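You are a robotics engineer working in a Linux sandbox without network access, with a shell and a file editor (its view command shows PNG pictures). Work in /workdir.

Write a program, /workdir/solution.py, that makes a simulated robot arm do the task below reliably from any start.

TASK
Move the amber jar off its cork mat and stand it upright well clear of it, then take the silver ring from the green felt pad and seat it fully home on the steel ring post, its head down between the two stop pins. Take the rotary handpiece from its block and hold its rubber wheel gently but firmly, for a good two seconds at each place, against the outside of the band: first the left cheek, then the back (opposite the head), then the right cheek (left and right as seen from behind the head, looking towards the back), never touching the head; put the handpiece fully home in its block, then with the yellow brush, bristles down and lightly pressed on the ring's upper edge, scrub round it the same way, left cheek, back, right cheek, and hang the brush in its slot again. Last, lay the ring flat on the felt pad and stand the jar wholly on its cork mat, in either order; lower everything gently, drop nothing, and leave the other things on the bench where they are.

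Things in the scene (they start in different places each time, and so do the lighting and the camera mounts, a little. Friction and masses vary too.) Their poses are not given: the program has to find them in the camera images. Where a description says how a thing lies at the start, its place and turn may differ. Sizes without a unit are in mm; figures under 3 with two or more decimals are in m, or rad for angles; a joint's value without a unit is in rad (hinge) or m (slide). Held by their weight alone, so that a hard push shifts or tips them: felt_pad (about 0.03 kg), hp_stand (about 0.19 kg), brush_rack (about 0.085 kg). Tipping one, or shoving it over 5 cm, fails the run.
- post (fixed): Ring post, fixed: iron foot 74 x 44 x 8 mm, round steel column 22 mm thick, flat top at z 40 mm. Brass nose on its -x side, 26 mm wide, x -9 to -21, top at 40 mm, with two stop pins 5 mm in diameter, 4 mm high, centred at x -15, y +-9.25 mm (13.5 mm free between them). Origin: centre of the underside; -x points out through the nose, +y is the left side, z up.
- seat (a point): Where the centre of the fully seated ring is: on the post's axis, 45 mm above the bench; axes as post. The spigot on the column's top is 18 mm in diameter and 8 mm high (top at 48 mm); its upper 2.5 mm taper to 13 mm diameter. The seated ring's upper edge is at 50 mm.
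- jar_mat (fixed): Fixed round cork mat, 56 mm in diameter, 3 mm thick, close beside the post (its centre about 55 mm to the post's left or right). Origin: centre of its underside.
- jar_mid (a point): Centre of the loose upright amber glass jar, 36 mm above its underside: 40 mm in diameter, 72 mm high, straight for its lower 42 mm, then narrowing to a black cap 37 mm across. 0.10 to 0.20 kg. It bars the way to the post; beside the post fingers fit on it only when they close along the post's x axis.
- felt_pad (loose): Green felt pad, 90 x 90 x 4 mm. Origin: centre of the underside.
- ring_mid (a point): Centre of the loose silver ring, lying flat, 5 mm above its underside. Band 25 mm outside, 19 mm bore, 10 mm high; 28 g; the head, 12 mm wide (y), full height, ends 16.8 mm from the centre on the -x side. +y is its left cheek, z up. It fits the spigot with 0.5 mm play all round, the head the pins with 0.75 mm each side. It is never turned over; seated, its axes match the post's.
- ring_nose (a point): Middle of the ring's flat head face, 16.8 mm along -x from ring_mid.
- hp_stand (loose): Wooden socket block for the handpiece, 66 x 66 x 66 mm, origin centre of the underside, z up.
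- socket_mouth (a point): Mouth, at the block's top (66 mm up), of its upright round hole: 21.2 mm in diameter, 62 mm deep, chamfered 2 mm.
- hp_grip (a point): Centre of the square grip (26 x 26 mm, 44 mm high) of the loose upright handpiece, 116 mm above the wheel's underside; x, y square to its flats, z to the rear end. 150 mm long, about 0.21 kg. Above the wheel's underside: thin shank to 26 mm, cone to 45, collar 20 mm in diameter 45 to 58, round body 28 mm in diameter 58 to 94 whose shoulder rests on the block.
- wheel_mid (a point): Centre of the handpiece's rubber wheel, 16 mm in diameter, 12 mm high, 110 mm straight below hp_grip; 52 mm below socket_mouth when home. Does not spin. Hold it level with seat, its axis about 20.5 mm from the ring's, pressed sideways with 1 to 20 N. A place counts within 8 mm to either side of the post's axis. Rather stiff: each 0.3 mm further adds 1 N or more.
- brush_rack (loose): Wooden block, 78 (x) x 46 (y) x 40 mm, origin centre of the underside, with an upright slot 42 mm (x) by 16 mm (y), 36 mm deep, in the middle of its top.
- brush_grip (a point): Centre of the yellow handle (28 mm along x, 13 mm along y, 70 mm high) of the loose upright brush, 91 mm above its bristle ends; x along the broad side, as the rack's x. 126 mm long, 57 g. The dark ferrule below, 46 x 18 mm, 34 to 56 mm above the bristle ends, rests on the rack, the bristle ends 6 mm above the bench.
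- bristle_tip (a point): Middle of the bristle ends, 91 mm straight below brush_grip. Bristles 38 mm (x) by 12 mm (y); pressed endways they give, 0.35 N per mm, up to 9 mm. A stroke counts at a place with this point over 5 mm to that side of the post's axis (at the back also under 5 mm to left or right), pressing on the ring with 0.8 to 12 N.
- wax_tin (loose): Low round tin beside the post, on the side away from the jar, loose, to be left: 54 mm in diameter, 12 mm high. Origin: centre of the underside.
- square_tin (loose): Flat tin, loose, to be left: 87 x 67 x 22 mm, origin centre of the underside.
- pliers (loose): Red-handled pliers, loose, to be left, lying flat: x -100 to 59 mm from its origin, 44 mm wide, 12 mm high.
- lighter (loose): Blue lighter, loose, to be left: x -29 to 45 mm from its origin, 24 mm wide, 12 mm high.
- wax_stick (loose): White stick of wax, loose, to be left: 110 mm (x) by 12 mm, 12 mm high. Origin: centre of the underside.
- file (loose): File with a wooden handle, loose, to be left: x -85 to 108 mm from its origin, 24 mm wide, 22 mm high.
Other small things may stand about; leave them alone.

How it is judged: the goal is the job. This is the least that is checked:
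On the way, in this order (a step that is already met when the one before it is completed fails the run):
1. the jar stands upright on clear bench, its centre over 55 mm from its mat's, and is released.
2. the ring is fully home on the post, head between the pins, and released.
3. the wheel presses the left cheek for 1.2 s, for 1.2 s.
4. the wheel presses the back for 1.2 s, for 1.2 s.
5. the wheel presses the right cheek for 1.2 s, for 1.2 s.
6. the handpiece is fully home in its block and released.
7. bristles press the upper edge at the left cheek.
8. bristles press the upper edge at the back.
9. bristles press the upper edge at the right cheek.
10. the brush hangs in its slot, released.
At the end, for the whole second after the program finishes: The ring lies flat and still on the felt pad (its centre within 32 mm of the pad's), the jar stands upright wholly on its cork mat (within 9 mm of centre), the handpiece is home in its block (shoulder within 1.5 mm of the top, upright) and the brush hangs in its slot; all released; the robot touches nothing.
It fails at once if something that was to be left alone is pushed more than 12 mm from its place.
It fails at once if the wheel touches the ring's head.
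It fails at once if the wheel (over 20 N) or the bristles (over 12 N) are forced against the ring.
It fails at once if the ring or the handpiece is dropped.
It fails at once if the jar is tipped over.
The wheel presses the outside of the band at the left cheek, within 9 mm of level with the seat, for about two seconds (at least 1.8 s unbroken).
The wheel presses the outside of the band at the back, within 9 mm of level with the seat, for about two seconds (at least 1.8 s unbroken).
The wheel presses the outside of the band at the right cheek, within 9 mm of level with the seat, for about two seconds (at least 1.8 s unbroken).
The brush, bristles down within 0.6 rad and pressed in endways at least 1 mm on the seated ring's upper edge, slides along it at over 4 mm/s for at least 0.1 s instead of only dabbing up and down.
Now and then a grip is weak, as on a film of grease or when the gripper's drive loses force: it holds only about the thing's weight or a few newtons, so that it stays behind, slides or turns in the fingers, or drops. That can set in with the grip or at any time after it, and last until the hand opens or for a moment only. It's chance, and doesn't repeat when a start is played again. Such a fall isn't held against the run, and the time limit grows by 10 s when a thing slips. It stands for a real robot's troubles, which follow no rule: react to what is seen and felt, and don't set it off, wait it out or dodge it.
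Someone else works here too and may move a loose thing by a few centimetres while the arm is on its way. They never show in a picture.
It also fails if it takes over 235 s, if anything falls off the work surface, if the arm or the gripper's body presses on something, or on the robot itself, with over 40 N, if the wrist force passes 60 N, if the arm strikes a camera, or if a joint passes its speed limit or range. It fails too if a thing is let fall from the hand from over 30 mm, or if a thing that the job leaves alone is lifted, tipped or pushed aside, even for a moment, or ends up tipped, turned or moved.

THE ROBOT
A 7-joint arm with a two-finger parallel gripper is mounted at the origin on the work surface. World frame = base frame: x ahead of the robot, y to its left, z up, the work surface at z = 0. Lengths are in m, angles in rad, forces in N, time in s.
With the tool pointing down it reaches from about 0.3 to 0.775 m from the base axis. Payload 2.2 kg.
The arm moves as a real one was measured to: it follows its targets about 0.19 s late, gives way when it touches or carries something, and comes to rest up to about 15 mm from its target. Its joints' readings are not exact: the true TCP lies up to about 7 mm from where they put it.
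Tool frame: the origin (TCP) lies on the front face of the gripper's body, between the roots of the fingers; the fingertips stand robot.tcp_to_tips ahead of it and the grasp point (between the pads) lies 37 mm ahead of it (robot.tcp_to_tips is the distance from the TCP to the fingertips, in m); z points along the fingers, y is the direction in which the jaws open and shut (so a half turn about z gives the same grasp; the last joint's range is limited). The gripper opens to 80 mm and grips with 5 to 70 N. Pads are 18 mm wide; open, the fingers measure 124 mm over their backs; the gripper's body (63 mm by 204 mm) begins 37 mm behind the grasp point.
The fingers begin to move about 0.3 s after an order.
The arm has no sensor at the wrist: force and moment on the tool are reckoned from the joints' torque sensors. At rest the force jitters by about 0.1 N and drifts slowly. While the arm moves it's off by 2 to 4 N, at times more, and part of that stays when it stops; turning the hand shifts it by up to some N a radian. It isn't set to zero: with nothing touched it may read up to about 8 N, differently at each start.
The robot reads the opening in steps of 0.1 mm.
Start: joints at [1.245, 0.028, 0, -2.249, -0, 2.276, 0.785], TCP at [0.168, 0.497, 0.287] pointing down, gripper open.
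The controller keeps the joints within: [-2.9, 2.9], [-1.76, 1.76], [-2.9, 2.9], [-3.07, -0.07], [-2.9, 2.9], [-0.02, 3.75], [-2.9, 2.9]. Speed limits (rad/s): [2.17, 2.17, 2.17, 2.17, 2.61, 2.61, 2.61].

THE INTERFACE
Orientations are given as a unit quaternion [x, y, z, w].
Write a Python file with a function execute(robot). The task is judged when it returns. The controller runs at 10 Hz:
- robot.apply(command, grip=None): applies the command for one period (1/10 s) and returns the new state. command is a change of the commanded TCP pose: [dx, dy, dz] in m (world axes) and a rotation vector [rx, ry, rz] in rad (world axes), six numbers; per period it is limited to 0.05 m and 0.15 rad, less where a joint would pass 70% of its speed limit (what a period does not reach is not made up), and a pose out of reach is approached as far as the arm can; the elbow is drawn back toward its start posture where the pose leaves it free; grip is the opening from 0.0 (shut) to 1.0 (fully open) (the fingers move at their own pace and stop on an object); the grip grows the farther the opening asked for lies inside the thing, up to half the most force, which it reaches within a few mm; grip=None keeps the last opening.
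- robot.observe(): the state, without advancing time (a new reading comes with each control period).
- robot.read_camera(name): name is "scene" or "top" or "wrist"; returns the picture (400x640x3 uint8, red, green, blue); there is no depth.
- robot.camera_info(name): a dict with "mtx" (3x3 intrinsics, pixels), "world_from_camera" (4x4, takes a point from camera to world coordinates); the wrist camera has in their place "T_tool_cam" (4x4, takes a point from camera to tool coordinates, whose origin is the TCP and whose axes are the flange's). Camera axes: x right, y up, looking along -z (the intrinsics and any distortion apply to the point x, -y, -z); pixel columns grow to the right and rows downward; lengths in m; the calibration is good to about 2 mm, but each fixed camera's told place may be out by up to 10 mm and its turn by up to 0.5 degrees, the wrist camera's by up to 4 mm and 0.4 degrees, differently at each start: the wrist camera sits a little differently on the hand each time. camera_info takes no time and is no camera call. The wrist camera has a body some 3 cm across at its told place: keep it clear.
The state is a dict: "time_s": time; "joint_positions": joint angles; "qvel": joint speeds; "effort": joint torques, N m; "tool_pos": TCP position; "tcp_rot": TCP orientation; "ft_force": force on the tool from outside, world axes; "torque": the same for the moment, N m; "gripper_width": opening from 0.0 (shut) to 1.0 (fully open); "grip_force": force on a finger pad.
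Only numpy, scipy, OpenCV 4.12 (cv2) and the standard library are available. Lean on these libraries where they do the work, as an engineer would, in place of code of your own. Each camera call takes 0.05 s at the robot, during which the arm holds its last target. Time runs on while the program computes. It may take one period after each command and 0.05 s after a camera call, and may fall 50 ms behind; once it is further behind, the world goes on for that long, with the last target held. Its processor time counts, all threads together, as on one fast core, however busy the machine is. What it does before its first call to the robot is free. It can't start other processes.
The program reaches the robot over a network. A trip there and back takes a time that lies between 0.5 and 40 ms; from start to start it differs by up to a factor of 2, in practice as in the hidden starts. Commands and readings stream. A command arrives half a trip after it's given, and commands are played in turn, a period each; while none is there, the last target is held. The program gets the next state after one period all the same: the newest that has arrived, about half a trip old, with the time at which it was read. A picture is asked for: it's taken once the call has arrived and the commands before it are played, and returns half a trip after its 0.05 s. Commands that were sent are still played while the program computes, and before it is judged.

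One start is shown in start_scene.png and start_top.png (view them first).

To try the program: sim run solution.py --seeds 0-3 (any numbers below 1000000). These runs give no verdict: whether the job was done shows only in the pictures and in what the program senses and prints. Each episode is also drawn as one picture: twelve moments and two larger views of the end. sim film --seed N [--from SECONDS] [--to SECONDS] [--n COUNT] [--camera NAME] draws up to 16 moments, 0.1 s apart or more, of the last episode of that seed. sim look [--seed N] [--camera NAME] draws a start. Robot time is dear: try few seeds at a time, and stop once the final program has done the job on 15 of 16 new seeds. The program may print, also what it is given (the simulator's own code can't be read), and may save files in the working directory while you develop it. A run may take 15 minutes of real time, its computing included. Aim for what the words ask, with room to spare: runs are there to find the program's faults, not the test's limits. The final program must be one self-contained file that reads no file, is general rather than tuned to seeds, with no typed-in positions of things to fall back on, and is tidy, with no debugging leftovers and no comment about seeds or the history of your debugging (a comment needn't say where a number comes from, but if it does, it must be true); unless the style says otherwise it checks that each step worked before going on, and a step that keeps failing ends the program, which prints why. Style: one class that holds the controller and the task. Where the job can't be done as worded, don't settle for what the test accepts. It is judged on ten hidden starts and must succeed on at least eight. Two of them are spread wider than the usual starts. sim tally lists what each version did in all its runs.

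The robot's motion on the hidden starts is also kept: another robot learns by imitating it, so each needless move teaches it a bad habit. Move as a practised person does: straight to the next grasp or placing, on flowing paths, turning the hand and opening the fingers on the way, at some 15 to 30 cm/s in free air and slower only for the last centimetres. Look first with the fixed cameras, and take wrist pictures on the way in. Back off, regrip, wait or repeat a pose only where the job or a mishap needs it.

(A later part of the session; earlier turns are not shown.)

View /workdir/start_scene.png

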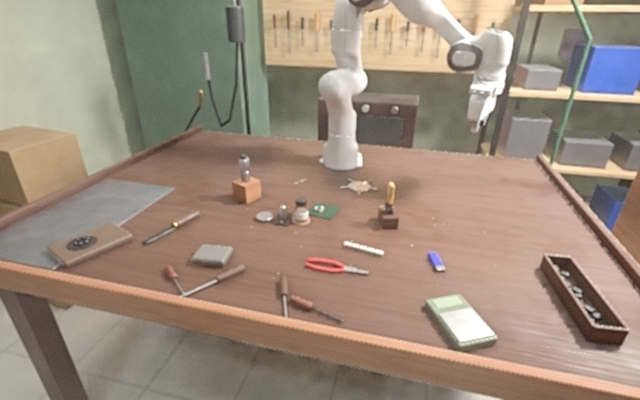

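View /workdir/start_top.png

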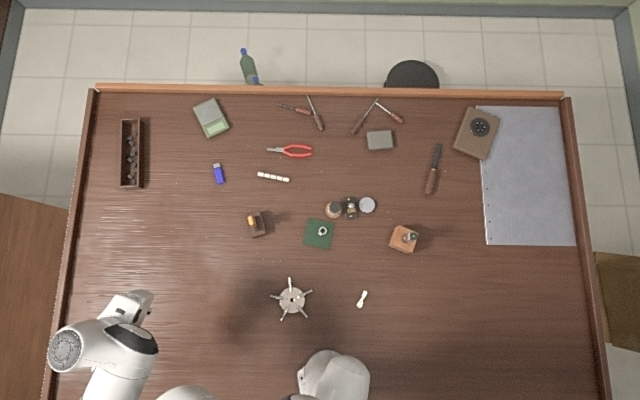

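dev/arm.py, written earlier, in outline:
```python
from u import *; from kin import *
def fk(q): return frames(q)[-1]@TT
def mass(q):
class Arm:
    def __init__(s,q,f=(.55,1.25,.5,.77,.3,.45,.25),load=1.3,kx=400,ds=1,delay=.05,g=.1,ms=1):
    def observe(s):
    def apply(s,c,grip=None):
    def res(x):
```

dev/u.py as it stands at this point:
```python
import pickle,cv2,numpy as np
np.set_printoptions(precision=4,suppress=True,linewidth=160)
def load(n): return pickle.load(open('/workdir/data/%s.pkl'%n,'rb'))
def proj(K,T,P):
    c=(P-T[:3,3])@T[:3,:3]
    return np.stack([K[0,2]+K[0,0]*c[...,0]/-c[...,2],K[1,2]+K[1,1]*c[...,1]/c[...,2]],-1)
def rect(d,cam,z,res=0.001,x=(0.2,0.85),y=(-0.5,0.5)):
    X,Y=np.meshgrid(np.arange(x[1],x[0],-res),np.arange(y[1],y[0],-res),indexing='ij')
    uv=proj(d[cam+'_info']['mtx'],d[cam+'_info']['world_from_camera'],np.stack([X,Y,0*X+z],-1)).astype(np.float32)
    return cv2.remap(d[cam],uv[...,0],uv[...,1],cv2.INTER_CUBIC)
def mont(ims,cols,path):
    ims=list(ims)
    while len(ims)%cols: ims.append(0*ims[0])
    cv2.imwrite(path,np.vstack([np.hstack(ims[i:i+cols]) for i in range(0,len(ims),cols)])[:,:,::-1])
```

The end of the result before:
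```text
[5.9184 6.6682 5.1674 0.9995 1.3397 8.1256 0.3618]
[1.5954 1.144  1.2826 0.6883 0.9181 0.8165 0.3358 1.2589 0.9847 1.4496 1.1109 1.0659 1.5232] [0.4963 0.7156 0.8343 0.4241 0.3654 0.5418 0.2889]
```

```bash
cd /workdir/dev; cat > tune.py <<'E'
from arm import *
from multiprocessing import Pool
F=np.array([1.5,1.15,1.2,.7,.85,.75,.32])
log,pics=load('p1')
def rot(x): return R.from_rotvec([x[3],x[4],0])*R.from_euler('z',x[5])*R.from_euler('x',np.pi)
def run(P,seed,show=False):
    al,lam,dl,dead,ki,kp,lead,a,cl=P
    rg=np.random.default_rng(seed)
    A=Arm(log[55][2]['joint_positions'],F*rg.uniform(.8,1.25,7),rg.uniform(0,2.5),400,rg.uniform(1.15,1.5),rg.uniform(.07,.1),.1,1.5)
    s=A.observe();cp=s['tool_pos'];cr=R.from_quat(s['tcp_rot']);ref=np.r_[cp,0,0,-.3];ex=ref.copy();u=np.zeros(7);b=np.zeros(6);cost=[];rough=[];po=np.zeros(6)
    prev=ref.copy()
    for rep in range(2):
      g=np.r_[rg.uniform(.4,.62),rg.uniform(-.25,.25),.2,0,0,rg.uniform(-.6,.6)]
      for d,n,w in ((g-ref,16,0),(np.r_[rg.normal(0,.004,2),-.07,0,0,0],9,0),(np.zeros(6),3,0),(np.zeros(6),3,1),(np.r_[rg.normal(0,.0015,2),-.01,0,0,.02],6,.7),(np.r_[0,0,-.02,0,0,0],12,1),(np.zeros(6),8,1),(np.r_[0,0,.08,0,0,0],12,.3)):
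        r0=ref.copy()
        for i in range(1,n+1):
            t=i/n;new=r0+d*t*t*(3-2*t);dr=new-ref
            q=s['joint_positions'];J=jac(q,s['tool_pos']);Ji=np.linalg.pinv(J);Jf=jac(q,s['tool_pos']+[0,0,.066]);K=Jf.T@np.diag([400]*3+[15]*3)@Jf+np.diag(Kq)
            e=np.r_[ex[:3]-s['tool_pos'],(rot(ex)*R.from_quat(s['tcp_rot']).inv()).as_rotvec()]
            v=Ji@(dr+lam*e);u+=(np.sign(v)-u)*np.clip((abs(v)-dead*1e-3)/(dl*1e-3),0,1)
            c=cl*np.array([1e-3]*3+[4e-3]*3)
            b+=ki*np.clip(e,-c,c)/(1+(np.linalg.norm((ref-ex)[:3])/.01)**2)
            off=J@np.linalg.solve(K,al*F*u+J[2]*1.2)+b+kp*e
            rough.append(np.sum(((off-po)*[1,1,1,.15,.15,.15])**2)*1e6);po=off.copy();off+=lead*dr
            p=new[:3]+off[:3];r=R.from_rotvec(off[3:])*rot(new)
            s=A.apply(np.r_[p-cp,(r*cr.inv()).as_rotvec()]);cp,cr=p,r
            ex+=a*(ref-ex);ref=new
            if w: cost.append(w*(e*[1,1,.4,.12,.12,.04]*1e3))
            if show: print(n,i,(e[:3]*1e3).round(1),np.degrees(e[3:]).round(2),(off[:3]*1e3).round(1))
    return np.sqrt(np.mean(np.sum(np.square(cost),1))),np.sqrt(np.mean(rough))
def ev(P): return np.mean([run(P,s) for s in range(6)],0)
if __name__=='__main__':
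    m=np.log([.8,.4,.8,.05,.15,.2,.2,.55,2]);sd=np.array([.2,.5,.6,.6,.4,.6,.6,.15,.4]);rg=np.random.default_rng(0)
    print(ev([0,0,1,0,.25,0,0,.55,10]),ev(np.exp(m)))
    with Pool(4) as pl:
        for it in range(10):
            X=m+sd*rg.normal(size=(32,9));c=np.array(pl.map(ev,np.exp(X)));o=np.argsort(c@[1,.15])[:8]
            m=X[o].mean(0);sd=.6*sd+.4*X[o].std(0);print(c[o].mean(0),np.exp(m),flush=True)
    run(np.exp(m),11,True)
E
OMP_NUM_THREADS=1 OPENBLAS_NUM_THREADS=1 python3 tune.py | head -82; python3 -c "
from u import *
log,pics=load('p1');print([p[2]['time_s'] for p in pics],[l[2]['time_s'] for l in log[18:36]])"
```

```text
[2.0593 0.7878] [0.9762 2.915 ]
[1.022  2.3219] [0.723  0.3291 1.0678 0.0637 0.1308 0.1855 0.2367 0.5796 2.0638]
[0.9941 2.0629] [0.7042 0.2775 1.6592 0.0636 0.134  0.1972 0.1763 0.5244 1.8239]
[0.971  2.0274] [0.7517 0.2743 2.3597 0.0513 0.1242 0.1958 0.1333 0.4848 1.9922]
[0.985  1.7969] [0.7587 0.243  3.1324 0.0465 0.113  0.2145 0.1151 0.5091 1.8938]
[0.9497 1.861 ] [0.7872 0.3104 3.9697 0.0425 0.1176 0.2059 0.1427 0.498  1.5629]
[0.936  1.7257] [0.7976 0.2733 4.8025 0.0413 0.1086 0.2285 0.1497 0.4887 1.3928]
[0.8924 1.7173] [0.8356 0.255  5.8095 0.0446 0.1063 0.3332 0.1755 0.4759 1.2775]
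[0.8689 1.7494] [0.8553 0.2581 6.2574 0.04   0.1097 0.4365 0.1544 0.4893 1.1763]
[0.8601 1.6674] [0.8691 0.2516 7.4529 0.0401 0.1093 0.4992 0.1785 0.4797 1.215 ]
[0.8466 1.6692] [0.8916 0.2427 7.666  0.0402 0.1168 0.5128 0.1696 0.477  1.044 ]
16 1 [0. 0. 0.] [ 0.61 -0.13  0.18] [-1.6 -0.8  2.7]
16 2 [ 0. -0.  0.] [ 0.61 -0.13  0.17] [-3.1 -1.5  3.8]
16 3 [-0.5 -0.3 -0.1] [ 0.49 -0.14 -0.03] [-3.6 -2.3  3.6]
16 4 [-1.2 -0.3 -0.2] [ 0.34 -0.13 -0.2 ] [-4.3 -2.8  3.6]
16 5 [-1.8  0.4 -0.2] [ 0.21 -0.11 -0.25] [-4.9 -2.9  3.6]
16 6 [-2.3  1.1  0.2] [ 0.03 -0.11 -0.17] [-5.3 -2.7  3.8]
16 7 [-2.5  1.7  0.6] [-0.16 -0.13 -0.06] [-5.6 -2.4  4. ]
16 8 [-2.6  2.2  1. ] [-0.15 -0.15 -0.06] [-5.8 -2.1  4.2]
16 9 [-2.5  2.5  1.2] [-0.05 -0.16 -0.1 ] [-5.8 -1.9  4.4]
16 10 [-2.3  2.5  1.2] [ 0.01 -0.16 -0.13] [-5.7 -1.9  4.4]
16 11 [-2.1  2.3  1.1] [-0.01 -0.17 -0.14] [-5.5 -1.9  4.4]
16 12 [-1.8  2.3  0.9] [-0.06 -0.17 -0.15] [-5.2 -1.8  4.4]
16 13 [-1.4  2.5  0.7] [-0.1  -0.16 -0.15] [-4.8 -1.6  4.4]
16 14 [-1.   2.7  0.6] [-0.11 -0.15 -0.15] [-4.4 -1.5  4.4]
16 15 [-0.6  2.8  0.4] [-0.11 -0.14 -0.14] [-3.9 -1.3  4.4]
16 16 [-0.1  2.7  0.2] [-0.1  -0.12 -0.11] [-3.3 -1.1  4.3]
9 1 [ 0.3  2.5 -0.1] [-0.1  -0.1  -0.08] [ 0.2 -0.4 -1. ]
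9 2 [ 0.7  2.1 -0.5] [-0.1  -0.07 -0.06] [ 1.7  0.2 -3.8]
9 3 [ 0.6  1.3 -0.7] [-0.1  -0.02  0.05] [ 1.6  0.5 -4.5]
9 4 [ 0.6  0.3 -2. ] [-0.1   0.11  0.12] [ 1.6  0.2 -5.5]
9 5 [ 0.8 -0.6 -3.4] [-0.06  0.26  0.07] [ 1.7 -0.2 -6.3]
9 6 [ 1.2 -0.9 -4. ] [-0.06  0.36  0.  ] [ 1.8 -0.4 -6.6]
9 7 [ 1.5 -0.8 -3.4] [-0.1   0.37 -0.03] [ 2.4 -0.4 -5.9]
9 8 [ 1.8 -0.3 -2.1] [-0.12  0.32 -0.05] [ 3.5 -0.2 -4.6]
9 9 [ 2.2  0.2 -0.3] [-0.08  0.21 -0.05] [ 4.6  0.1 -3. ]
3 1 [2.8 0.5 1.5] [-0.02  0.09 -0.05] [ 5.1  0.5 -1.2]
3 2 [2.9 0.4 2.8] [ 0.03 -0.06 -0.05] [5.  0.6 0.1]
3 3 [2.4 0.2 2.9] [ 0.05 -0.29 -0.08] [4.6 0.6 1.1]
3 1 [ 1.  -0.1  1.5] [ 0.03 -0.22 -0.1 ] [3.8 0.4 0.9]
3 2 [-0.2 -0.3 -0.1] [ 0.   -0.08 -0.11] [3.1 0.3 0.1]
3 3 [-0.8 -0.3 -0.9] [-0.02 -0.01 -0.09] [ 2.5  0.2 -0.5]
6 1 [-0.8 -0.2 -1.1] [-0.04 -0.01 -0.07] [ 2.8  0.2 -1.6]
6 2 [-0.8 -0.  -1.2] [-0.06 -0.01 -0.04] [ 3.5  0.2 -3. ]
6 3 [-0.8 -0.  -1.6] [-0.08 -0.01  0.  ] [ 3.8  0.2 -3.8]
6 4 [-0.6 -0.2 -2.2] [-0.11 -0.03  0.1 ] [ 3.9  0.1 -4.2]
6 5 [-0.6 -0.4 -2.5] [-0.13  0.03  0.16] [ 4.  -0.2 -4.4]
6 6 [-0.4 -0.5 -2.3] [-0.13  0.09  0.16] [ 4.  -0.4 -4.2]
12 1 [-0.1 -0.5 -1.5] [-0.13  0.09  0.13] [ 4.2 -0.6 -3.9]
12 2 [ 0.4 -0.3 -0.5] [-0.11  0.04  0.11] [ 4.6 -0.6 -3.5]
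12 3 [ 0.8 -0.1  0.2] [-0.09 -0.02  0.11] [ 5.  -0.6 -3.3]
12 4 [ 0.9 -0.1  0. ] [-0.08 -0.03  0.12] [ 5.3 -0.5 -3.4]
12 5 [ 0.8 -0.1 -0.6] [-0.09 -0.    0.12] [ 5.4 -0.5 -3.9]
12 6 [ 0.6 -0.1 -1.4] [-0.09  0.04  0.12] [ 5.5 -0.5 -4.4]
12 7 [ 0.4 -0.1 -1.8] [-0.09  0.07  0.11] [ 5.5 -0.5 -4.7]
12 8 [ 0.4 -0.1 -1.7] [-0.08  0.08  0.11] [ 5.6 -0.5 -4.8]
12 9 [ 0.4 -0.1 -1.4] [-0.07  0.06  0.1 ] [ 5.6 -0.5 -4.7]
12 10 [ 0.4 -0.  -0.8] [-0.06  0.04  0.09] [ 5.7 -0.4 -4.4]
12 11 [ 0.3 -0.  -0.4] [-0.05  0.01  0.09] [ 5.7 -0.4 -4.2]
12 12 [ 0.2 -0.  -0.1] [-0.04 -0.01  0.08] [ 5.6 -0.4 -3.9]
8 1 [ 0.1 -0.   0.1] [-0.04 -0.02  0.08] [ 5.5 -0.5 -3.7]
8 2 [-0.1 -0.   0.2] [-0.04 -0.04  0.07] [ 5.3 -0.5 -3.5]
8 3 [-0.2 -0.1  0.1] [-0.04 -0.04  0.07] [ 5.  -0.5 -3.4]
8 4 [-0.3 -0.1 -0.1] [-0.04 -0.04  0.07] [ 4.8 -0.6 -3.5]
8 5 [-0.3 -0.1 -0.3] [-0.04 -0.03  0.07] [ 4.6 -0.6 -3.6]
8 6 [-0.3 -0.1 -0.3] [-0.04 -0.02  0.07] [ 4.5 -0.7 -3.7]
8 7 [-0.3 -0.1 -0.4] [-0.04 -0.02  0.07] [ 4.3 -0.7 -3.8]
8 8 [-0.3 -0.1 -0.4] [-0.04 -0.01  0.07] [ 4.1 -0.7 -3.8]
12 1 [-0.3 -0.1 -0.4] [-0.04 -0.01  0.07] [ 1.4 -0.7  0.9]
12 2 [-0.3 -0.1 -0.4] [-0.04 -0.01  0.07] [-1.9 -0.7  5.3]
12 3 [-0.4 -0.1  0.3] [-0.04 -0.01  0.07] [-3.  -0.7  6.1]
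12 4 [-0.9 -0.1  1.5] [-0.02  0.13 -0.01] [-4.1 -0.6  7.1]
12 5 [-1.7 -0.4  2.7] [ 0.04  0.23 -0.24] [-5.  -0.6  8. ]
12 6 [-2.3 -0.7  3.1] [ 0.1   0.19 -0.44] [-5.4 -0.7  8.3]
12 7 [-2.6 -1.1  2.7] [ 0.17  0.1  -0.45] [-5.7 -1.   8.1]
12 8 [-2.8 -1.5  1.5] [ 0.21  0.05 -0.34] [-5.9 -1.3  7.3]
12 9 [-2.8 -1.8 -0. ] [ 0.22  0.07 -0.23] [-6.1 -1.8  6.3]
12 10 [-2.6 -2.1 -1.2] [ 0.19  0.12 -0.19] [-6.1 -2.4  5.3]
12 11 [-2.2 -2.1 -2. ] [ 0.15  0.18 -0.2 ] [-6.  -2.8  4.4]
12 12 [-1.7 -1.8 -2.4] [ 0.12  0.24 -0.2 ] [-5.9 -2.9  3.6]
16 1 [-1.2 -1.3 -2.5] [ 0.09  0.29 -0.15] [-4.4 -1.   2.1]
16 2 [-0.8 -0.7 -2.5] [ 0.05  0.34 -0.06] [-1.3  3.   0.7]
[2.2667, 3.55, 5.8417, 7.125, 8.8083, 25.7917, 27.0833, 29.2667, 30.55, 32.9333, 34.225] [1.8833, 1.9833, 2.0833, 2.1833, 2.3667, 2.4667, 2.5667, 2.6667, 2.7667, 2.8667, 2.9667, 3.0667, 3.1667, 3.2667, 3.3667, 3.4667, 3.65, 3.75]
```

```bash
cd /workdir/dev; python3 - <<'E'
t=open('tune.py').read()
t=t.replace("lead,a,cl=P","lead,a,cl,ka,a2=P;dp=np.zeros(6)").replace("off+=lead*dr","off+=lead*dr+ka*(dr-dp)*[1,1,1,0,0,0];dp=dr").replace("ex+=a*(ref-ex)","prev+=min(a2,1)*(ref-prev);ex+=a*(prev-ex)")
t=t.replace("np.log([.8,.4,.8,.05,.15,.2,.2,.55,2]);sd=np.array([.2,.5,.6,.6,.4,.6,.6,.15,.4])","np.log([.88,.25,6,.04,.115,.5,.15,.55,1.2,.5,.85]);sd=np.array([.1,.3,.3,.3,.3,.3,.6,.1,.4,.6,.15])").replace("    run(np.exp(m),11,True)\n","")
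open('tune.py','w').write(t)
E
OMP_NUM_THREADS=1 OPENBLAS_NUM_THREADS=1 python3 tune.py
```

```bash
cd /workdir/dev; python3 - <<'E'
from u import *
log,pics=load('p1')
def lab(im):
    l=np.log(im.astype(np.float32)+12); return np.stack([l.mean(-1),l[...,0]-l[...,1],l[...,1]-l[...,2]],-1)
np.set_printoptions(precision=2)
for n,i,x,y in [('bench',1,200,330),('block',1,305,190),('button',1,362,302),('hpcap',1,345,295),('foot',4,340,180),('brass',4,366,171),('tin',4,250,220),('cap',6,380,270),('mat',6,330,205),('pad',8,330,180),('ring',8,370,287),('yellow',10,385,260),('rack',10,345,160),('bench',10,290,160),('glare',10,20,300)]:
    print(n,pics[i][1][y,x],lab(pics[i][1][y-2:y+3,x-2:x+3]).mean((0,1)))
ims=[]
for i in (1,4,8,10):
    L=lab(pics[i][1]); ims+= [np.repeat(np.clip(c,0,255).astype(np.uint8)[...,None],3,2) for c in ((L[...,0]-3)*100,L[...,1]*300+100,L[...,2]*300+60)]
mont(ims,3,'/tmp/a.png')
d=load('s0');mont([cv2.resize(d['wrist'][280:390,x:x+110],None,fx=8,fy=8,interpolation=cv2.INTER_NEAREST) for x in (170,480)],2,'/tmp/b.png')
E
```

View /tmp/a.png

View /tmp/b.png

```text
Traceback (most recent call last):
  File "/workdir/dev/tune.py", line 34, in <module>
    print(ev([0,0,1,0,.25,0,0,.55,10]),ev(np.exp(m)))
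          ~~^^^^^^^^^^^^^^^^^^^^^^^^^^
  File "/workdir/dev/tune.py", line 31, in ev
    def ev(P): return np.mean([run(P,s) for s in range(6)],0)
                               ~~~^^^^^
  File "/workdir/dev/tune.py", line 7, in run
    al,lam,dl,dead,ki,kp,lead,a,cl,ka,a2=P;dp=np.zeros(6)
    ^^^^^^^^^^^^^^^^^^^^^^^^^^^^^^^^^^^^
ValueError: not enough values to unpack (expected 11, got 9)
```

```text
bench [138 128 122] [4.98 0.07 0.04]
block [243 212 181] [5.42 0.12 0.15]
button [129 189 136] [ 5.07 -0.36  0.31]
hpcap [100  99 101] [ 4.6   0.01 -0.01]
foot [93 94 99] [ 4.64 -0.01 -0.05]
brass [219 187 131] [5.24 0.15 0.32]
tin [248 248 248] [ 5.55  0.   -0.  ]
cap [91 90 91] [ 4.64  0.01 -0.01]
mat [201 168 145] [5.15 0.17 0.14]
pad [114 140 123] [ 4.91 -0.19  0.12]
ring [247 247 247] [5.56 0.   0.  ]
yellow [242 216 151] [5.35 0.11 0.33]
rack [159 135 128] [4.84 0.18 0.07]
bench [143 113 102] [4.92 0.2  0.09]
glare [230 222 221] [5.49 0.03 0.  ]
```

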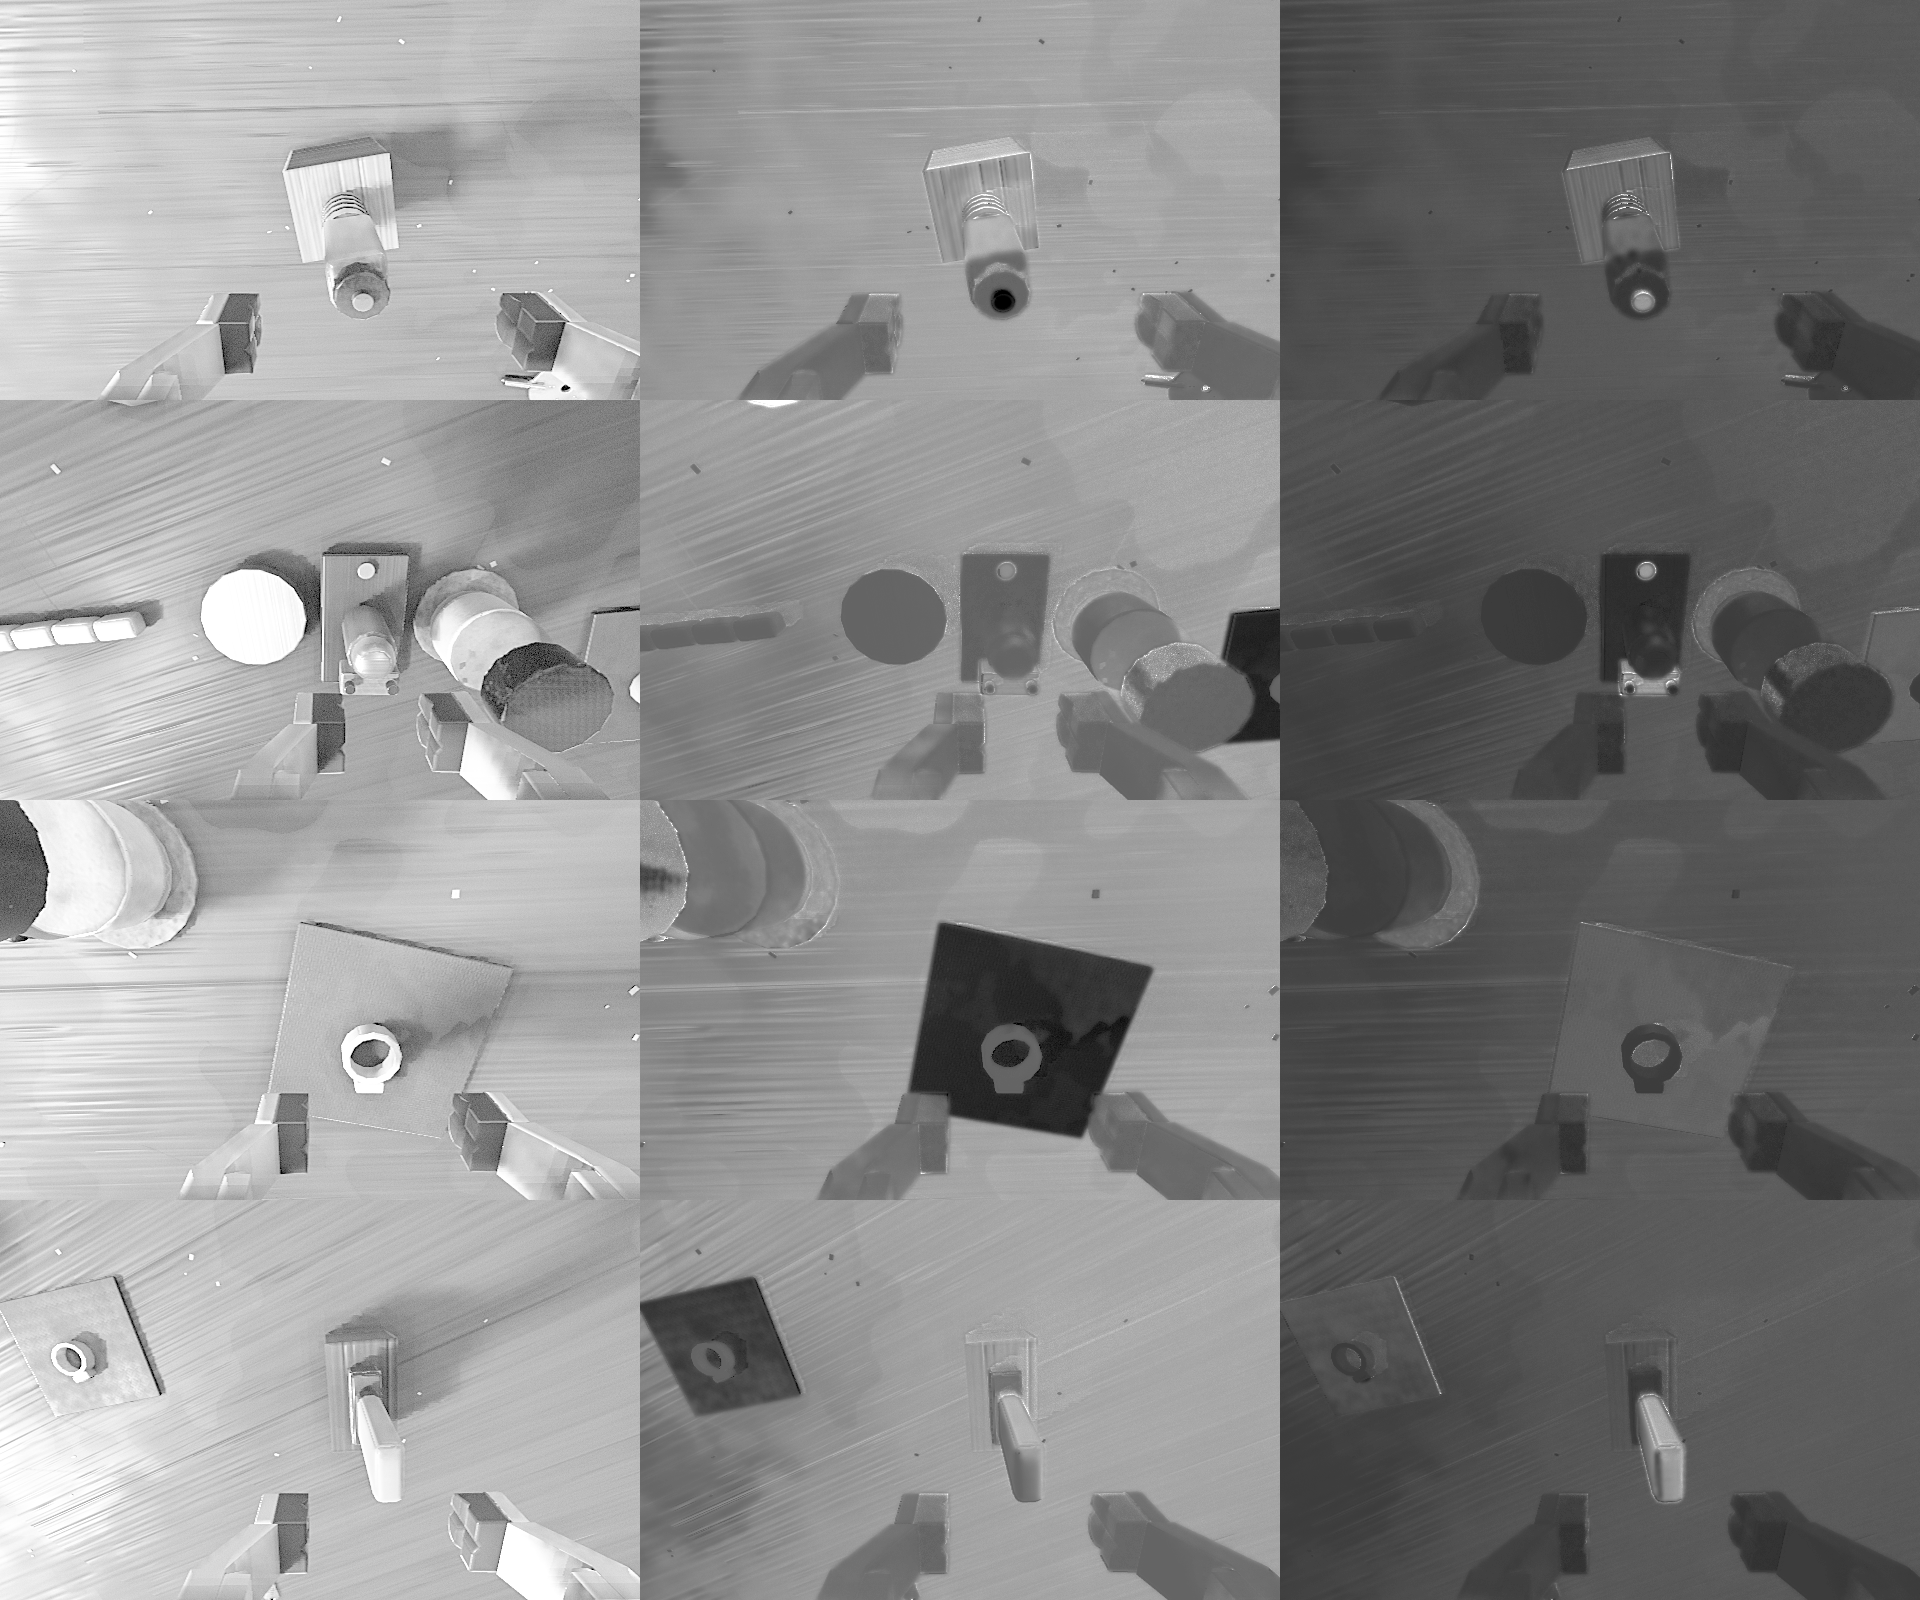

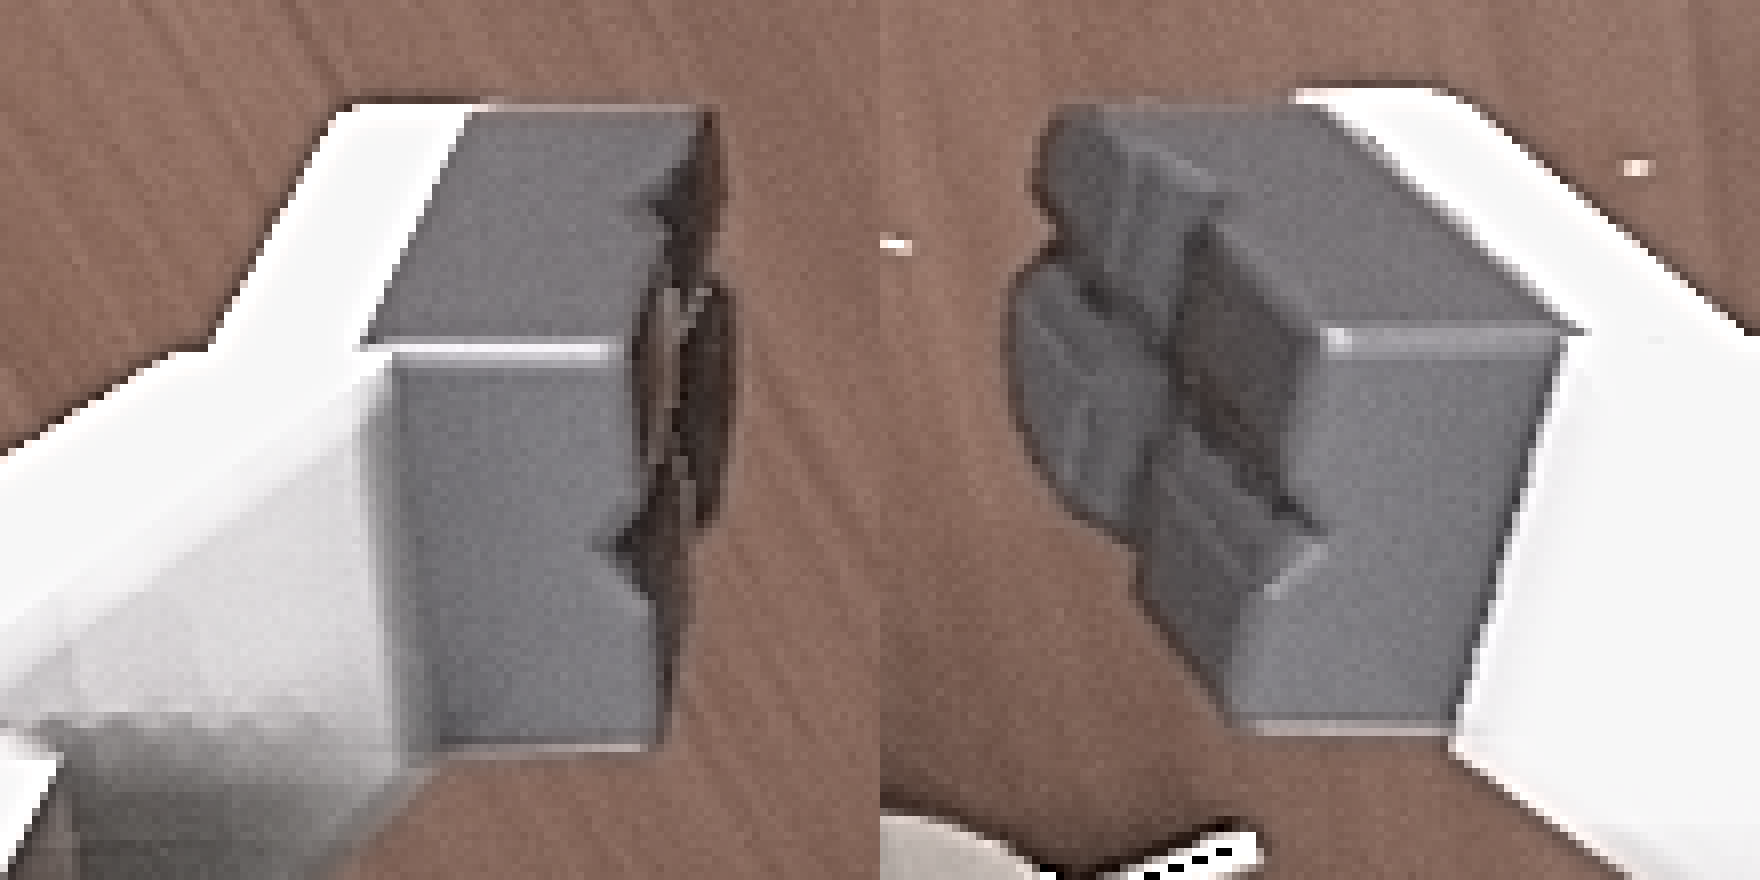

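```bash
cd /workdir/dev; sed -i 's/print(ev(\[0,0,1,0,.25,0,0,.55,10\]),/print(/' tune.py; OMP_NUM_THREADS=1 OPENBLAS_NUM_THREADS=1 python3 tune.py | tail -4
cat > top.py <<'E'
from u import *
import time
MM=1e-3
def disc(x,y,z,r,n=8):
    a=np.arange(n)*2*np.pi/n; return np.c_[x+r*np.cos(a),y+r*np.sin(a),np.full(n,z)]
def grid(xs,ys,zs): return np.stack(np.meshgrid(xs,ys,zs),-1).reshape(-1,3)
B=(0,0,0)
def station(s): return [(grid([-30,0,30],[-16,16],[8]),(-.5,-.8,-.3)),(disc(0,-s*55,12,16),(.8,-.8,-.3)),(disc(0,s*55,75,9),(-.1,-.8,-.3)),(grid([-16],[-4,4],[40]),(.4,-.3,.6))]
LOOKS={'pad':[(grid([-38,38],[-38,-19,0,19,38],[4]),(-.15,-2,.3)),(grid([-19,0,19],[-38,38],[4]),(-.15,-2,.3)),(grid([-54,54],[-30,30],[0]),B),(grid([-30,30],[-54,54],[0]),B)],
'postL':station(1),'postR':station(-1),
'block':[(grid([-27,27],[-27,-9,9,27],[66]),(.35,.1,.6)),(grid([-9,9],[-27,27],[66]),(.35,.1,.6)),(disc(0,0,154,5,4),(-.2,-1.3,.1)),(disc(0,0,66,54),B)],
'brush':[(grid([-8,0,8],[0],[105,118,130]),(.7,0,1.1)),(grid([-32,32],[-15,15],[40]),(-.3,-.1,0))]}
def feats(im):
    f=im.astype(np.float32);y=f.mean(2)+10
    F=np.dstack([np.log(y),3*(f[...,0]-f[...,1])/y,3*(f[...,1]-f[...,2])/y]);return F
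def find(d,name,F):
    L=LOOKS[name];P=np.vstack([p for p,c in L])*MM;C=np.vstack([[c]*len(p) for p,c in L]).astype(np.float32)
    K,T=d['top_info']['mtx'],d['top_info']['world_from_camera']
    res=.004;X,Y=np.meshgrid(np.arange(.15,.9,res),np.arange(-.65,.65,res),indexing='ij');best=[]
    maps=[]
    for p,c in L:
        uv=proj(K,T,np.dstack([X,Y,0*X+p[0,2]*MM])).astype(np.float32)
    S=[];yaws=np.arange(-1.2,1.21,.15);cache={}
    for yaw in yaws:
        s=0
        for p,c in zip(P,C):
            k=(p[2],*c)
            if k not in cache:
                uv=proj(K,T,np.dstack([X,Y,0*X+p[2]])).astype(np.float32);cache[k]=np.minimum(np.linalg.norm(cv2.remap(F,uv,None,1)-c,axis=2),1.2)
            i,j=np.round(np.array([p[0]*np.cos(yaw)-p[1]*np.sin(yaw),p[0]*np.sin(yaw)+p[1]*np.cos(yaw)])/res).astype(int)
            s=s+cache[k][20+i:i-20,20+j:j-20]
        S.append(s/len(P))
    S=np.array(S);k,i,j=np.unravel_index(S.argmin(),S.shape);x,y,yaw=X[i+20,j+20],Y[i+20,j+20],yaws[k]
    far=np.hypot(X-x,Y-y)[20:-20,20:-20]>.06
    c,s=np.cos(yaw),np.sin(yaw);got=[]
    for p,_ in L:
        uv=proj(K,T,p*MM@np.array([[c,s,0],[-s,c,0],[0,0,1]])+[x,y,0]).astype(np.float32);got.append(np.median(cv2.remap(F,uv[None],None,1)[0],0))
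    return (x,y,yaw),S.min(),S.min(0)[far].min(),got
G={n:[] for n in LOOKS}
for s in range(16):
    d=load('s%d'%s);t=time.time();F=feats(d['top'])-feats(cv2.medianBlur(d['top'],61));o=''
    for n in LOOKS:
        p,a,b,g=find(d,n,F);o+='%s %.2f %5.2f %5.2f (%.2f %.2f) '%(n,*p,a,b)
        if a<.45:G[n].append(g)
    print(s,o,round(time.time()-t,2))
for n in G: print(n,np.c_[np.mean(G[n],0),np.std(G[n],0)].round(2))
E
python3 top.py
```

```text
[0.7408 1.547 ]
0 pad 0.50 -0.09 -0.30 (0.61 0.79) postL 0.61  0.16 -0.15 (0.57 0.57) postR 0.59  0.06 -0.45 (0.27 0.62) block 0.47  0.37 -0.00 (0.43 0.53) brush 0.39 -0.26  0.15 (0.47 0.80)  0.2
1 pad 0.43 -0.09  0.75 (0.67 0.80) postL 0.79  0.45  1.20 (0.68 0.68) postR 0.59  0.03  0.30 (0.46 0.62) block 0.53 -0.24 -0.30 (0.41 0.51) brush 0.49  0.28 -0.15 (0.52 0.75)  0.17
2 pad 0.51 -0.02 -0.00 (0.60 0.76) postL 0.63 -0.01 -0.30 (0.61 0.66) postR 0.62 -0.01 -0.30 (0.35 0.60) block 0.59  0.37 -0.30 (0.41 0.52) brush 0.51 -0.27  0.75 (0.36 0.76)  0.16
3 pad 0.42  0.11 -0.30 (0.65 0.79) postL 0.47  0.08  1.20 (0.54 0.60) postR 0.52  0.00  0.15 (0.31 0.61) block 0.40 -0.24 -0.45 (0.39 0.54) brush 0.48  0.26 -0.15 (0.60 0.78)  0.16
4 pad 0.47 -0.11  0.75 (0.61 0.76) postL 0.69 -0.15  1.20 (0.57 0.60) postR 0.65 -0.08 -0.30 (0.30 0.63) block 0.56  0.24 -0.30 (0.42 0.52) brush 0.34 -0.33  0.75 (0.38 0.78)  0.16
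5 pad 0.47  0.04  0.75 (0.66 0.79) postL 0.61  0.04 -0.15 (0.30 0.59) postR 0.81  0.39 -0.60 (0.61 0.62) block 0.44 -0.27  0.60 (0.46 0.52) brush 0.56  0.25 -0.30 (0.59 0.74)  0.18
6 pad 0.44  0.07  0.75 (0.73 0.80) postL 0.54 -0.09 -0.15 (0.40 0.66) postR 0.81  0.39 -0.60 (0.64 0.66) block 0.39  0.26 -0.30 (0.43 0.52) brush 0.41 -0.30  0.15 (0.44 0.77)  0.18
7 pad 0.47 -0.09 -0.15 (0.58 0.76) postL 0.53  0.08 -0.30 (0.59 0.62) postR 0.53  0.08 -0.15 (0.26 0.61) block 0.45  0.25 -0.00 (0.44 0.54) brush 0.44 -0.31 -0.00 (0.49 0.82)  0.18
8 pad 0.45 -0.05  0.30 (0.55 0.76) postL 0.57  0.04  0.15 (0.26 0.57) postR 0.60  0.14 -0.60 (0.56 0.61) block 0.51  0.26 -0.00 (0.42 0.53) brush 0.46 -0.20  0.15 (0.51 0.80)  0.18
9 pad 0.46 -0.09 -0.15 (0.54 0.74) postL 0.58 -0.07  0.15 (0.23 0.59) postR 0.82  0.43 -1.20 (0.57 0.59) block 0.52  0.27  0.30 (0.44 0.53) brush 0.35 -0.32 -0.00 (0.46 0.76)  0.18
10 pad 0.41 -0.14 -0.75 (0.67 0.79) postL 0.55 -0.13 -0.30 (0.63 0.65) postR 0.55 -0.14 -0.30 (0.31 0.55) block 0.45  0.31  1.20 (0.41 0.52) brush 0.41 -0.31  0.15 (0.37 0.73)  0.18
11 pad 0.42  0.09 -0.30 (0.63 0.79) postL 0.60  0.06 -0.30 (0.39 0.68) postR 0.62 -0.04  0.75 (0.57 0.58) block 0.45  0.30 -1.20 (0.44 0.54) brush 0.45 -0.21  0.75 (0.51 0.75)  0.18
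12 pad 0.45  0.06 -0.75 (0.68 0.78) postL 0.47 -0.50 -0.90 (0.66 0.67) postR 0.59  0.12 -0.15 (0.40 0.65) block 0.54  0.33 -0.30 (0.44 0.52) brush 0.45 -0.18  0.75 (0.38 0.79)  0.15
13 pad 0.54  0.09 -0.75 (0.69 0.80) postL 0.61  0.10  1.20 (0.56 0.60) postR 0.66  0.02 -0.15 (0.33 0.56) block 0.59  0.35 -1.20 (0.50 0.53) brush 0.36 -0.23 -0.00 (0.44 0.82)  0.17
14 pad 0.42  0.09  0.75 (0.69 0.80) postL 0.56  0.02  0.30 (0.37 0.66) postR 0.73 -0.25 -0.00 (0.59 0.64) block 0.41 -0.23 -0.30 (0.38 0.53) brush 0.51  0.20  0.75 (0.53 0.73)  0.18
15 pad 0.45  0.04 -0.75 (0.74 0.81) postL 0.60  0.04 -0.30 (0.36 0.58) postR 0.79  0.42 -1.20 (0.56 0.62) block 0.47  0.35 -0.30 (0.46 0.52) brush 0.48 -0.25  0.75 (0.58 0.76)  0.19
pad [[nan nan]]
postL [[-0.34 -0.39 -0.19  0.04  0.09  0.04]
 [ 0.6  -0.74 -0.35  0.06  0.11  0.02]
 [-0.11 -0.58 -0.23  0.05  0.11  0.03]
 [ 0.31 -0.33  0.25  0.09  0.09  0.06]]
postR [[-0.23 -0.43 -0.19  0.06  0.06  0.04]
 [ 0.59 -0.72 -0.34  0.04  0.08  0.04]
 [-0.16 -0.6  -0.25  0.04  0.07  0.04]
 [ 0.34 -0.36  0.22  0.08  0.1   0.04]]
block [[ 0.26  0.04  0.17  0.07  0.11  0.05]
 [ 0.15  0.04  0.18  0.12  0.1   0.05]
 [-0.14 -0.77  0.1   0.1   0.14  0.04]
 [-0.04  0.02  0.01  0.02  0.02  0.01]]
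brush [[ 0.55  0.01  0.66  0.06  0.06  0.06]
 [-0.13 -0.01 -0.    0.09  0.02  0.02]]
Traceback (most recent call last):
  File "/workdir/dev/tune.py", line 37, in <module>
    X=m+sd*rg.normal(size=(32,9));c=np.array(pl.map(ev,np.exp(X)));o=np.argsort(c@[1,.15])[:8]
        ~~^~~~~~~~~~~~~~~~~~~~~~~
ValueError: operands could not be broadcast together with shapes (11,) (32,9) 
numpy/_core/fromnumeric.py:3860: RuntimeWarning: Mean of empty slice.
  return _methods._mean(a, axis=axis, dtype=dtype,
numpy/_core/_methods.py:144: RuntimeWarning: invalid value encountered in scalar divide
  ret = ret.dtype.type(ret / rcount)
numpy/_core/_methods.py:222: RuntimeWarning: Degrees of freedom <= 0 for slice
  ret = _var(a, axis=axis, dtype=dtype, out=out, ddof=ddof,
numpy/_core/_methods.py:180: RuntimeWarning: invalid value encountered in divide
  arrmean = um.true_divide(arrmean, div, out=arrmean,
numpy/_core/_methods.py:214: RuntimeWarning: invalid value encountered in scalar divide
  ret = ret.dtype.type(ret / rcount)
```

```bash
cd /workdir/dev; sed -i 's/(32,9)/(32,11)/' tune.py; OMP_NUM_THREADS=1 OPENBLAS_NUM_THREADS=1 python3 tune.py | tail -2
python3 - <<'E'
t=open('top.py').read()
for a,b in [("(-.5,-.8,-.3)","(-.3,-.45,-.2)"),("(.8,-.8,-.3)","(.6,-.73,-.35)"),("(-.1,-.8,-.3)","(-.13,-.6,-.24)"),("(.4,-.3,.6)","(.33,-.35,.24)"),("(-.15,-2,.3)","(-.1,-1.3,.15)"),("(.35,.1,.6)","(.28,.05,.2)"),("(-.2,-1.3,.1))","(-.14,-.8,.1)),(grid([0],[0],[100,115,130]),(.1,-.5,-.15))"),("(.7,0,1.1)","(.6,0,.7)"),("(-.3,-.1,0)","(-.15,0,0)"),(",(disc(0,0,66,54),B)","")]: t=t.replace(a,b)
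open('top.py','w').write(t)
E
python3 top.py
```

```text
[0.6026 1.6112] [0.9647 0.3016 5.8376 0.0258 0.1229 0.522  0.1164 0.6094 1.0306 1.4908 0.8432]
[0.5905 1.6572] [0.9812 0.2981 5.6082 0.0263 0.134  0.5187 0.1359 0.6155 1.0667 1.5431 0.8459]
0 pad 0.50 -0.09 -0.30 (0.14 0.65) postL 0.66  0.14 -1.05 (0.36 0.38) postR 0.59  0.06 -0.45 (0.10 0.39) block 0.47  0.37 -0.00 (0.24 0.36) brush 0.39 -0.26  0.15 (0.19 0.47)  0.22
1 pad 0.42 -0.09  0.15 (0.24 0.65) postL 0.59  0.13 -0.45 (0.47 0.47) postR 0.59  0.02  0.30 (0.25 0.44) block 0.53 -0.24 -0.00 (0.26 0.35) brush 0.49  0.28 -0.15 (0.22 0.48)  0.19
2 pad 0.51 -0.02 -0.00 (0.15 0.63) postL 0.67  0.08 -0.45 (0.41 0.42) postR 0.63 -0.02 -0.30 (0.13 0.42) block 0.59  0.37  1.20 (0.23 0.39) brush 0.51 -0.27  0.75 (0.09 0.45)  0.17
3 pad 0.42  0.11 -0.30 (0.20 0.65) postL 0.48  0.10  0.60 (0.40 0.41) postR 0.52  0.00  0.15 (0.11 0.40) block 0.39 -0.24 -0.45 (0.25 0.37) brush 0.48  0.26 -0.15 (0.33 0.46)  0.18
4 pad 0.47 -0.11  0.15 (0.22 0.63) postL 0.69 -0.15  1.20 (0.33 0.41) postR 0.65 -0.08 -0.30 (0.09 0.42) block 0.56  0.24 -0.15 (0.26 0.37) brush 0.34 -0.33 -0.00 (0.13 0.48)  0.18
5 pad 0.46  0.03 -0.00 (0.23 0.62) postL 0.61  0.04 -0.15 (0.13 0.38) postR 0.58 -0.08 -0.30 (0.42 0.43) block 0.43 -0.26  0.30 (0.29 0.37) brush 0.56  0.25 -0.30 (0.30 0.46)  0.19
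6 pad 0.44  0.08  0.15 (0.35 0.65) postL 0.54 -0.09 -0.15 (0.18 0.43) postR 0.75 -0.26 -0.00 (0.42 0.44) block 0.39  0.26  1.20 (0.29 0.38) brush 0.41 -0.30 -0.00 (0.16 0.49)  0.19
7 pad 0.47 -0.09 -0.00 (0.17 0.62) postL 0.57  0.17 -0.75 (0.39 0.41) postR 0.53  0.08 -0.30 (0.14 0.39) block 0.45  0.25  0.30 (0.32 0.37) brush 0.45 -0.31 -0.00 (0.23 0.51)  0.19
8 pad 0.44 -0.05  0.30 (0.13 0.65) postL 0.57  0.04  0.30 (0.21 0.39) postR 0.81 -0.14  1.20 (0.42 0.42) block 0.51  0.26  0.15 (0.30 0.38) brush 0.46 -0.20 -0.00 (0.24 0.49)  0.18
9 pad 0.46 -0.09 -0.00 (0.14 0.64) postL 0.58 -0.07  0.15 (0.15 0.42) postR 0.24  0.56 -0.00 (0.42 0.42) block 0.52  0.27  0.60 (0.28 0.39) brush 0.35 -0.32 -0.00 (0.22 0.45)  0.17
10 pad 0.41 -0.14 -0.15 (0.23 0.64) postL 0.59 -0.05 -0.75 (0.42 0.42) postR 0.55 -0.14 -0.30 (0.12 0.35) block 0.45  0.31 -0.30 (0.24 0.36) brush 0.40 -0.31 -0.15 (0.13 0.45)  0.18
11 pad 0.42  0.09  0.30 (0.18 0.64) postL 0.60  0.06 -0.30 (0.15 0.43) postR 0.62 -0.04  0.75 (0.35 0.44) block 0.45  0.30  0.30 (0.27 0.37) brush 0.45 -0.21  0.75 (0.22 0.45)  0.19
12 pad 0.44  0.07  0.15 (0.25 0.64) postL 0.62  0.21 -0.60 (0.45 0.46) postR 0.59  0.12 -0.15 (0.20 0.42) block 0.54  0.33 -0.00 (0.28 0.40) brush 0.45 -0.19  0.75 (0.17 0.49)  0.19
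13 pad 0.54  0.09 -0.15 (0.25 0.65) postL 0.62  0.10  1.20 (0.38 0.40) postR 0.66  0.02 -0.15 (0.12 0.36) block 0.59  0.35 -1.20 (0.28 0.39) brush 0.36 -0.23 -0.00 (0.18 0.52)  0.17
14 pad 0.43  0.09 -0.00 (0.28 0.64) postL 0.56  0.02  0.30 (0.14 0.40) postR 0.73 -0.25 -0.00 (0.36 0.43) block 0.41 -0.24 -0.45 (0.24 0.37) brush 0.51  0.21  0.75 (0.23 0.45)  0.2
15 pad 0.44  0.03 -0.00 (0.32 0.65) postL 0.60  0.04 -0.30 (0.14 0.39) postR 0.79  0.42 -1.20 (0.37 0.39) block 0.47  0.36 -0.30 (0.25 0.38) brush 0.48 -0.25  0.75 (0.31 0.50)  0.19
pad [[-0.13 -1.04  0.17  0.05  0.09  0.04]
 [-0.13 -1.14  0.17  0.05  0.13  0.04]
 [-0.02 -0.06 -0.    0.02  0.03  0.01]
 [-0.03 -0.07 -0.    0.01  0.03  0.01]]
postL [[-0.18 -0.21 -0.09  0.18  0.19  0.09]
 [ 0.57 -0.74 -0.33  0.09  0.08  0.05]
 [-0.09 -0.38 -0.13  0.08  0.25  0.12]
 [ 0.15 -0.18  0.13  0.17  0.17  0.13]]
postR [[-0.14 -0.26 -0.1   0.13  0.2   0.1 ]
 [ 0.54 -0.69 -0.29  0.11  0.1   0.07]
 [-0.1  -0.42 -0.18  0.1   0.21  0.1 ]
 [ 0.22 -0.25  0.12  0.15  0.2   0.14]]
block [[ 0.23  0.01  0.15  0.08  0.09  0.04]
 [ 0.2   0.01  0.16  0.09  0.1   0.06]
 [-0.09 -0.71  0.06  0.11  0.11  0.08]
 [-0.12 -0.52 -0.02  0.22  0.17  0.09]]
brush [[ 0.57 -0.06  0.54  0.07  0.09  0.09]
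 [-0.12 -0.02 -0.01  0.06  0.04  0.02]]
```

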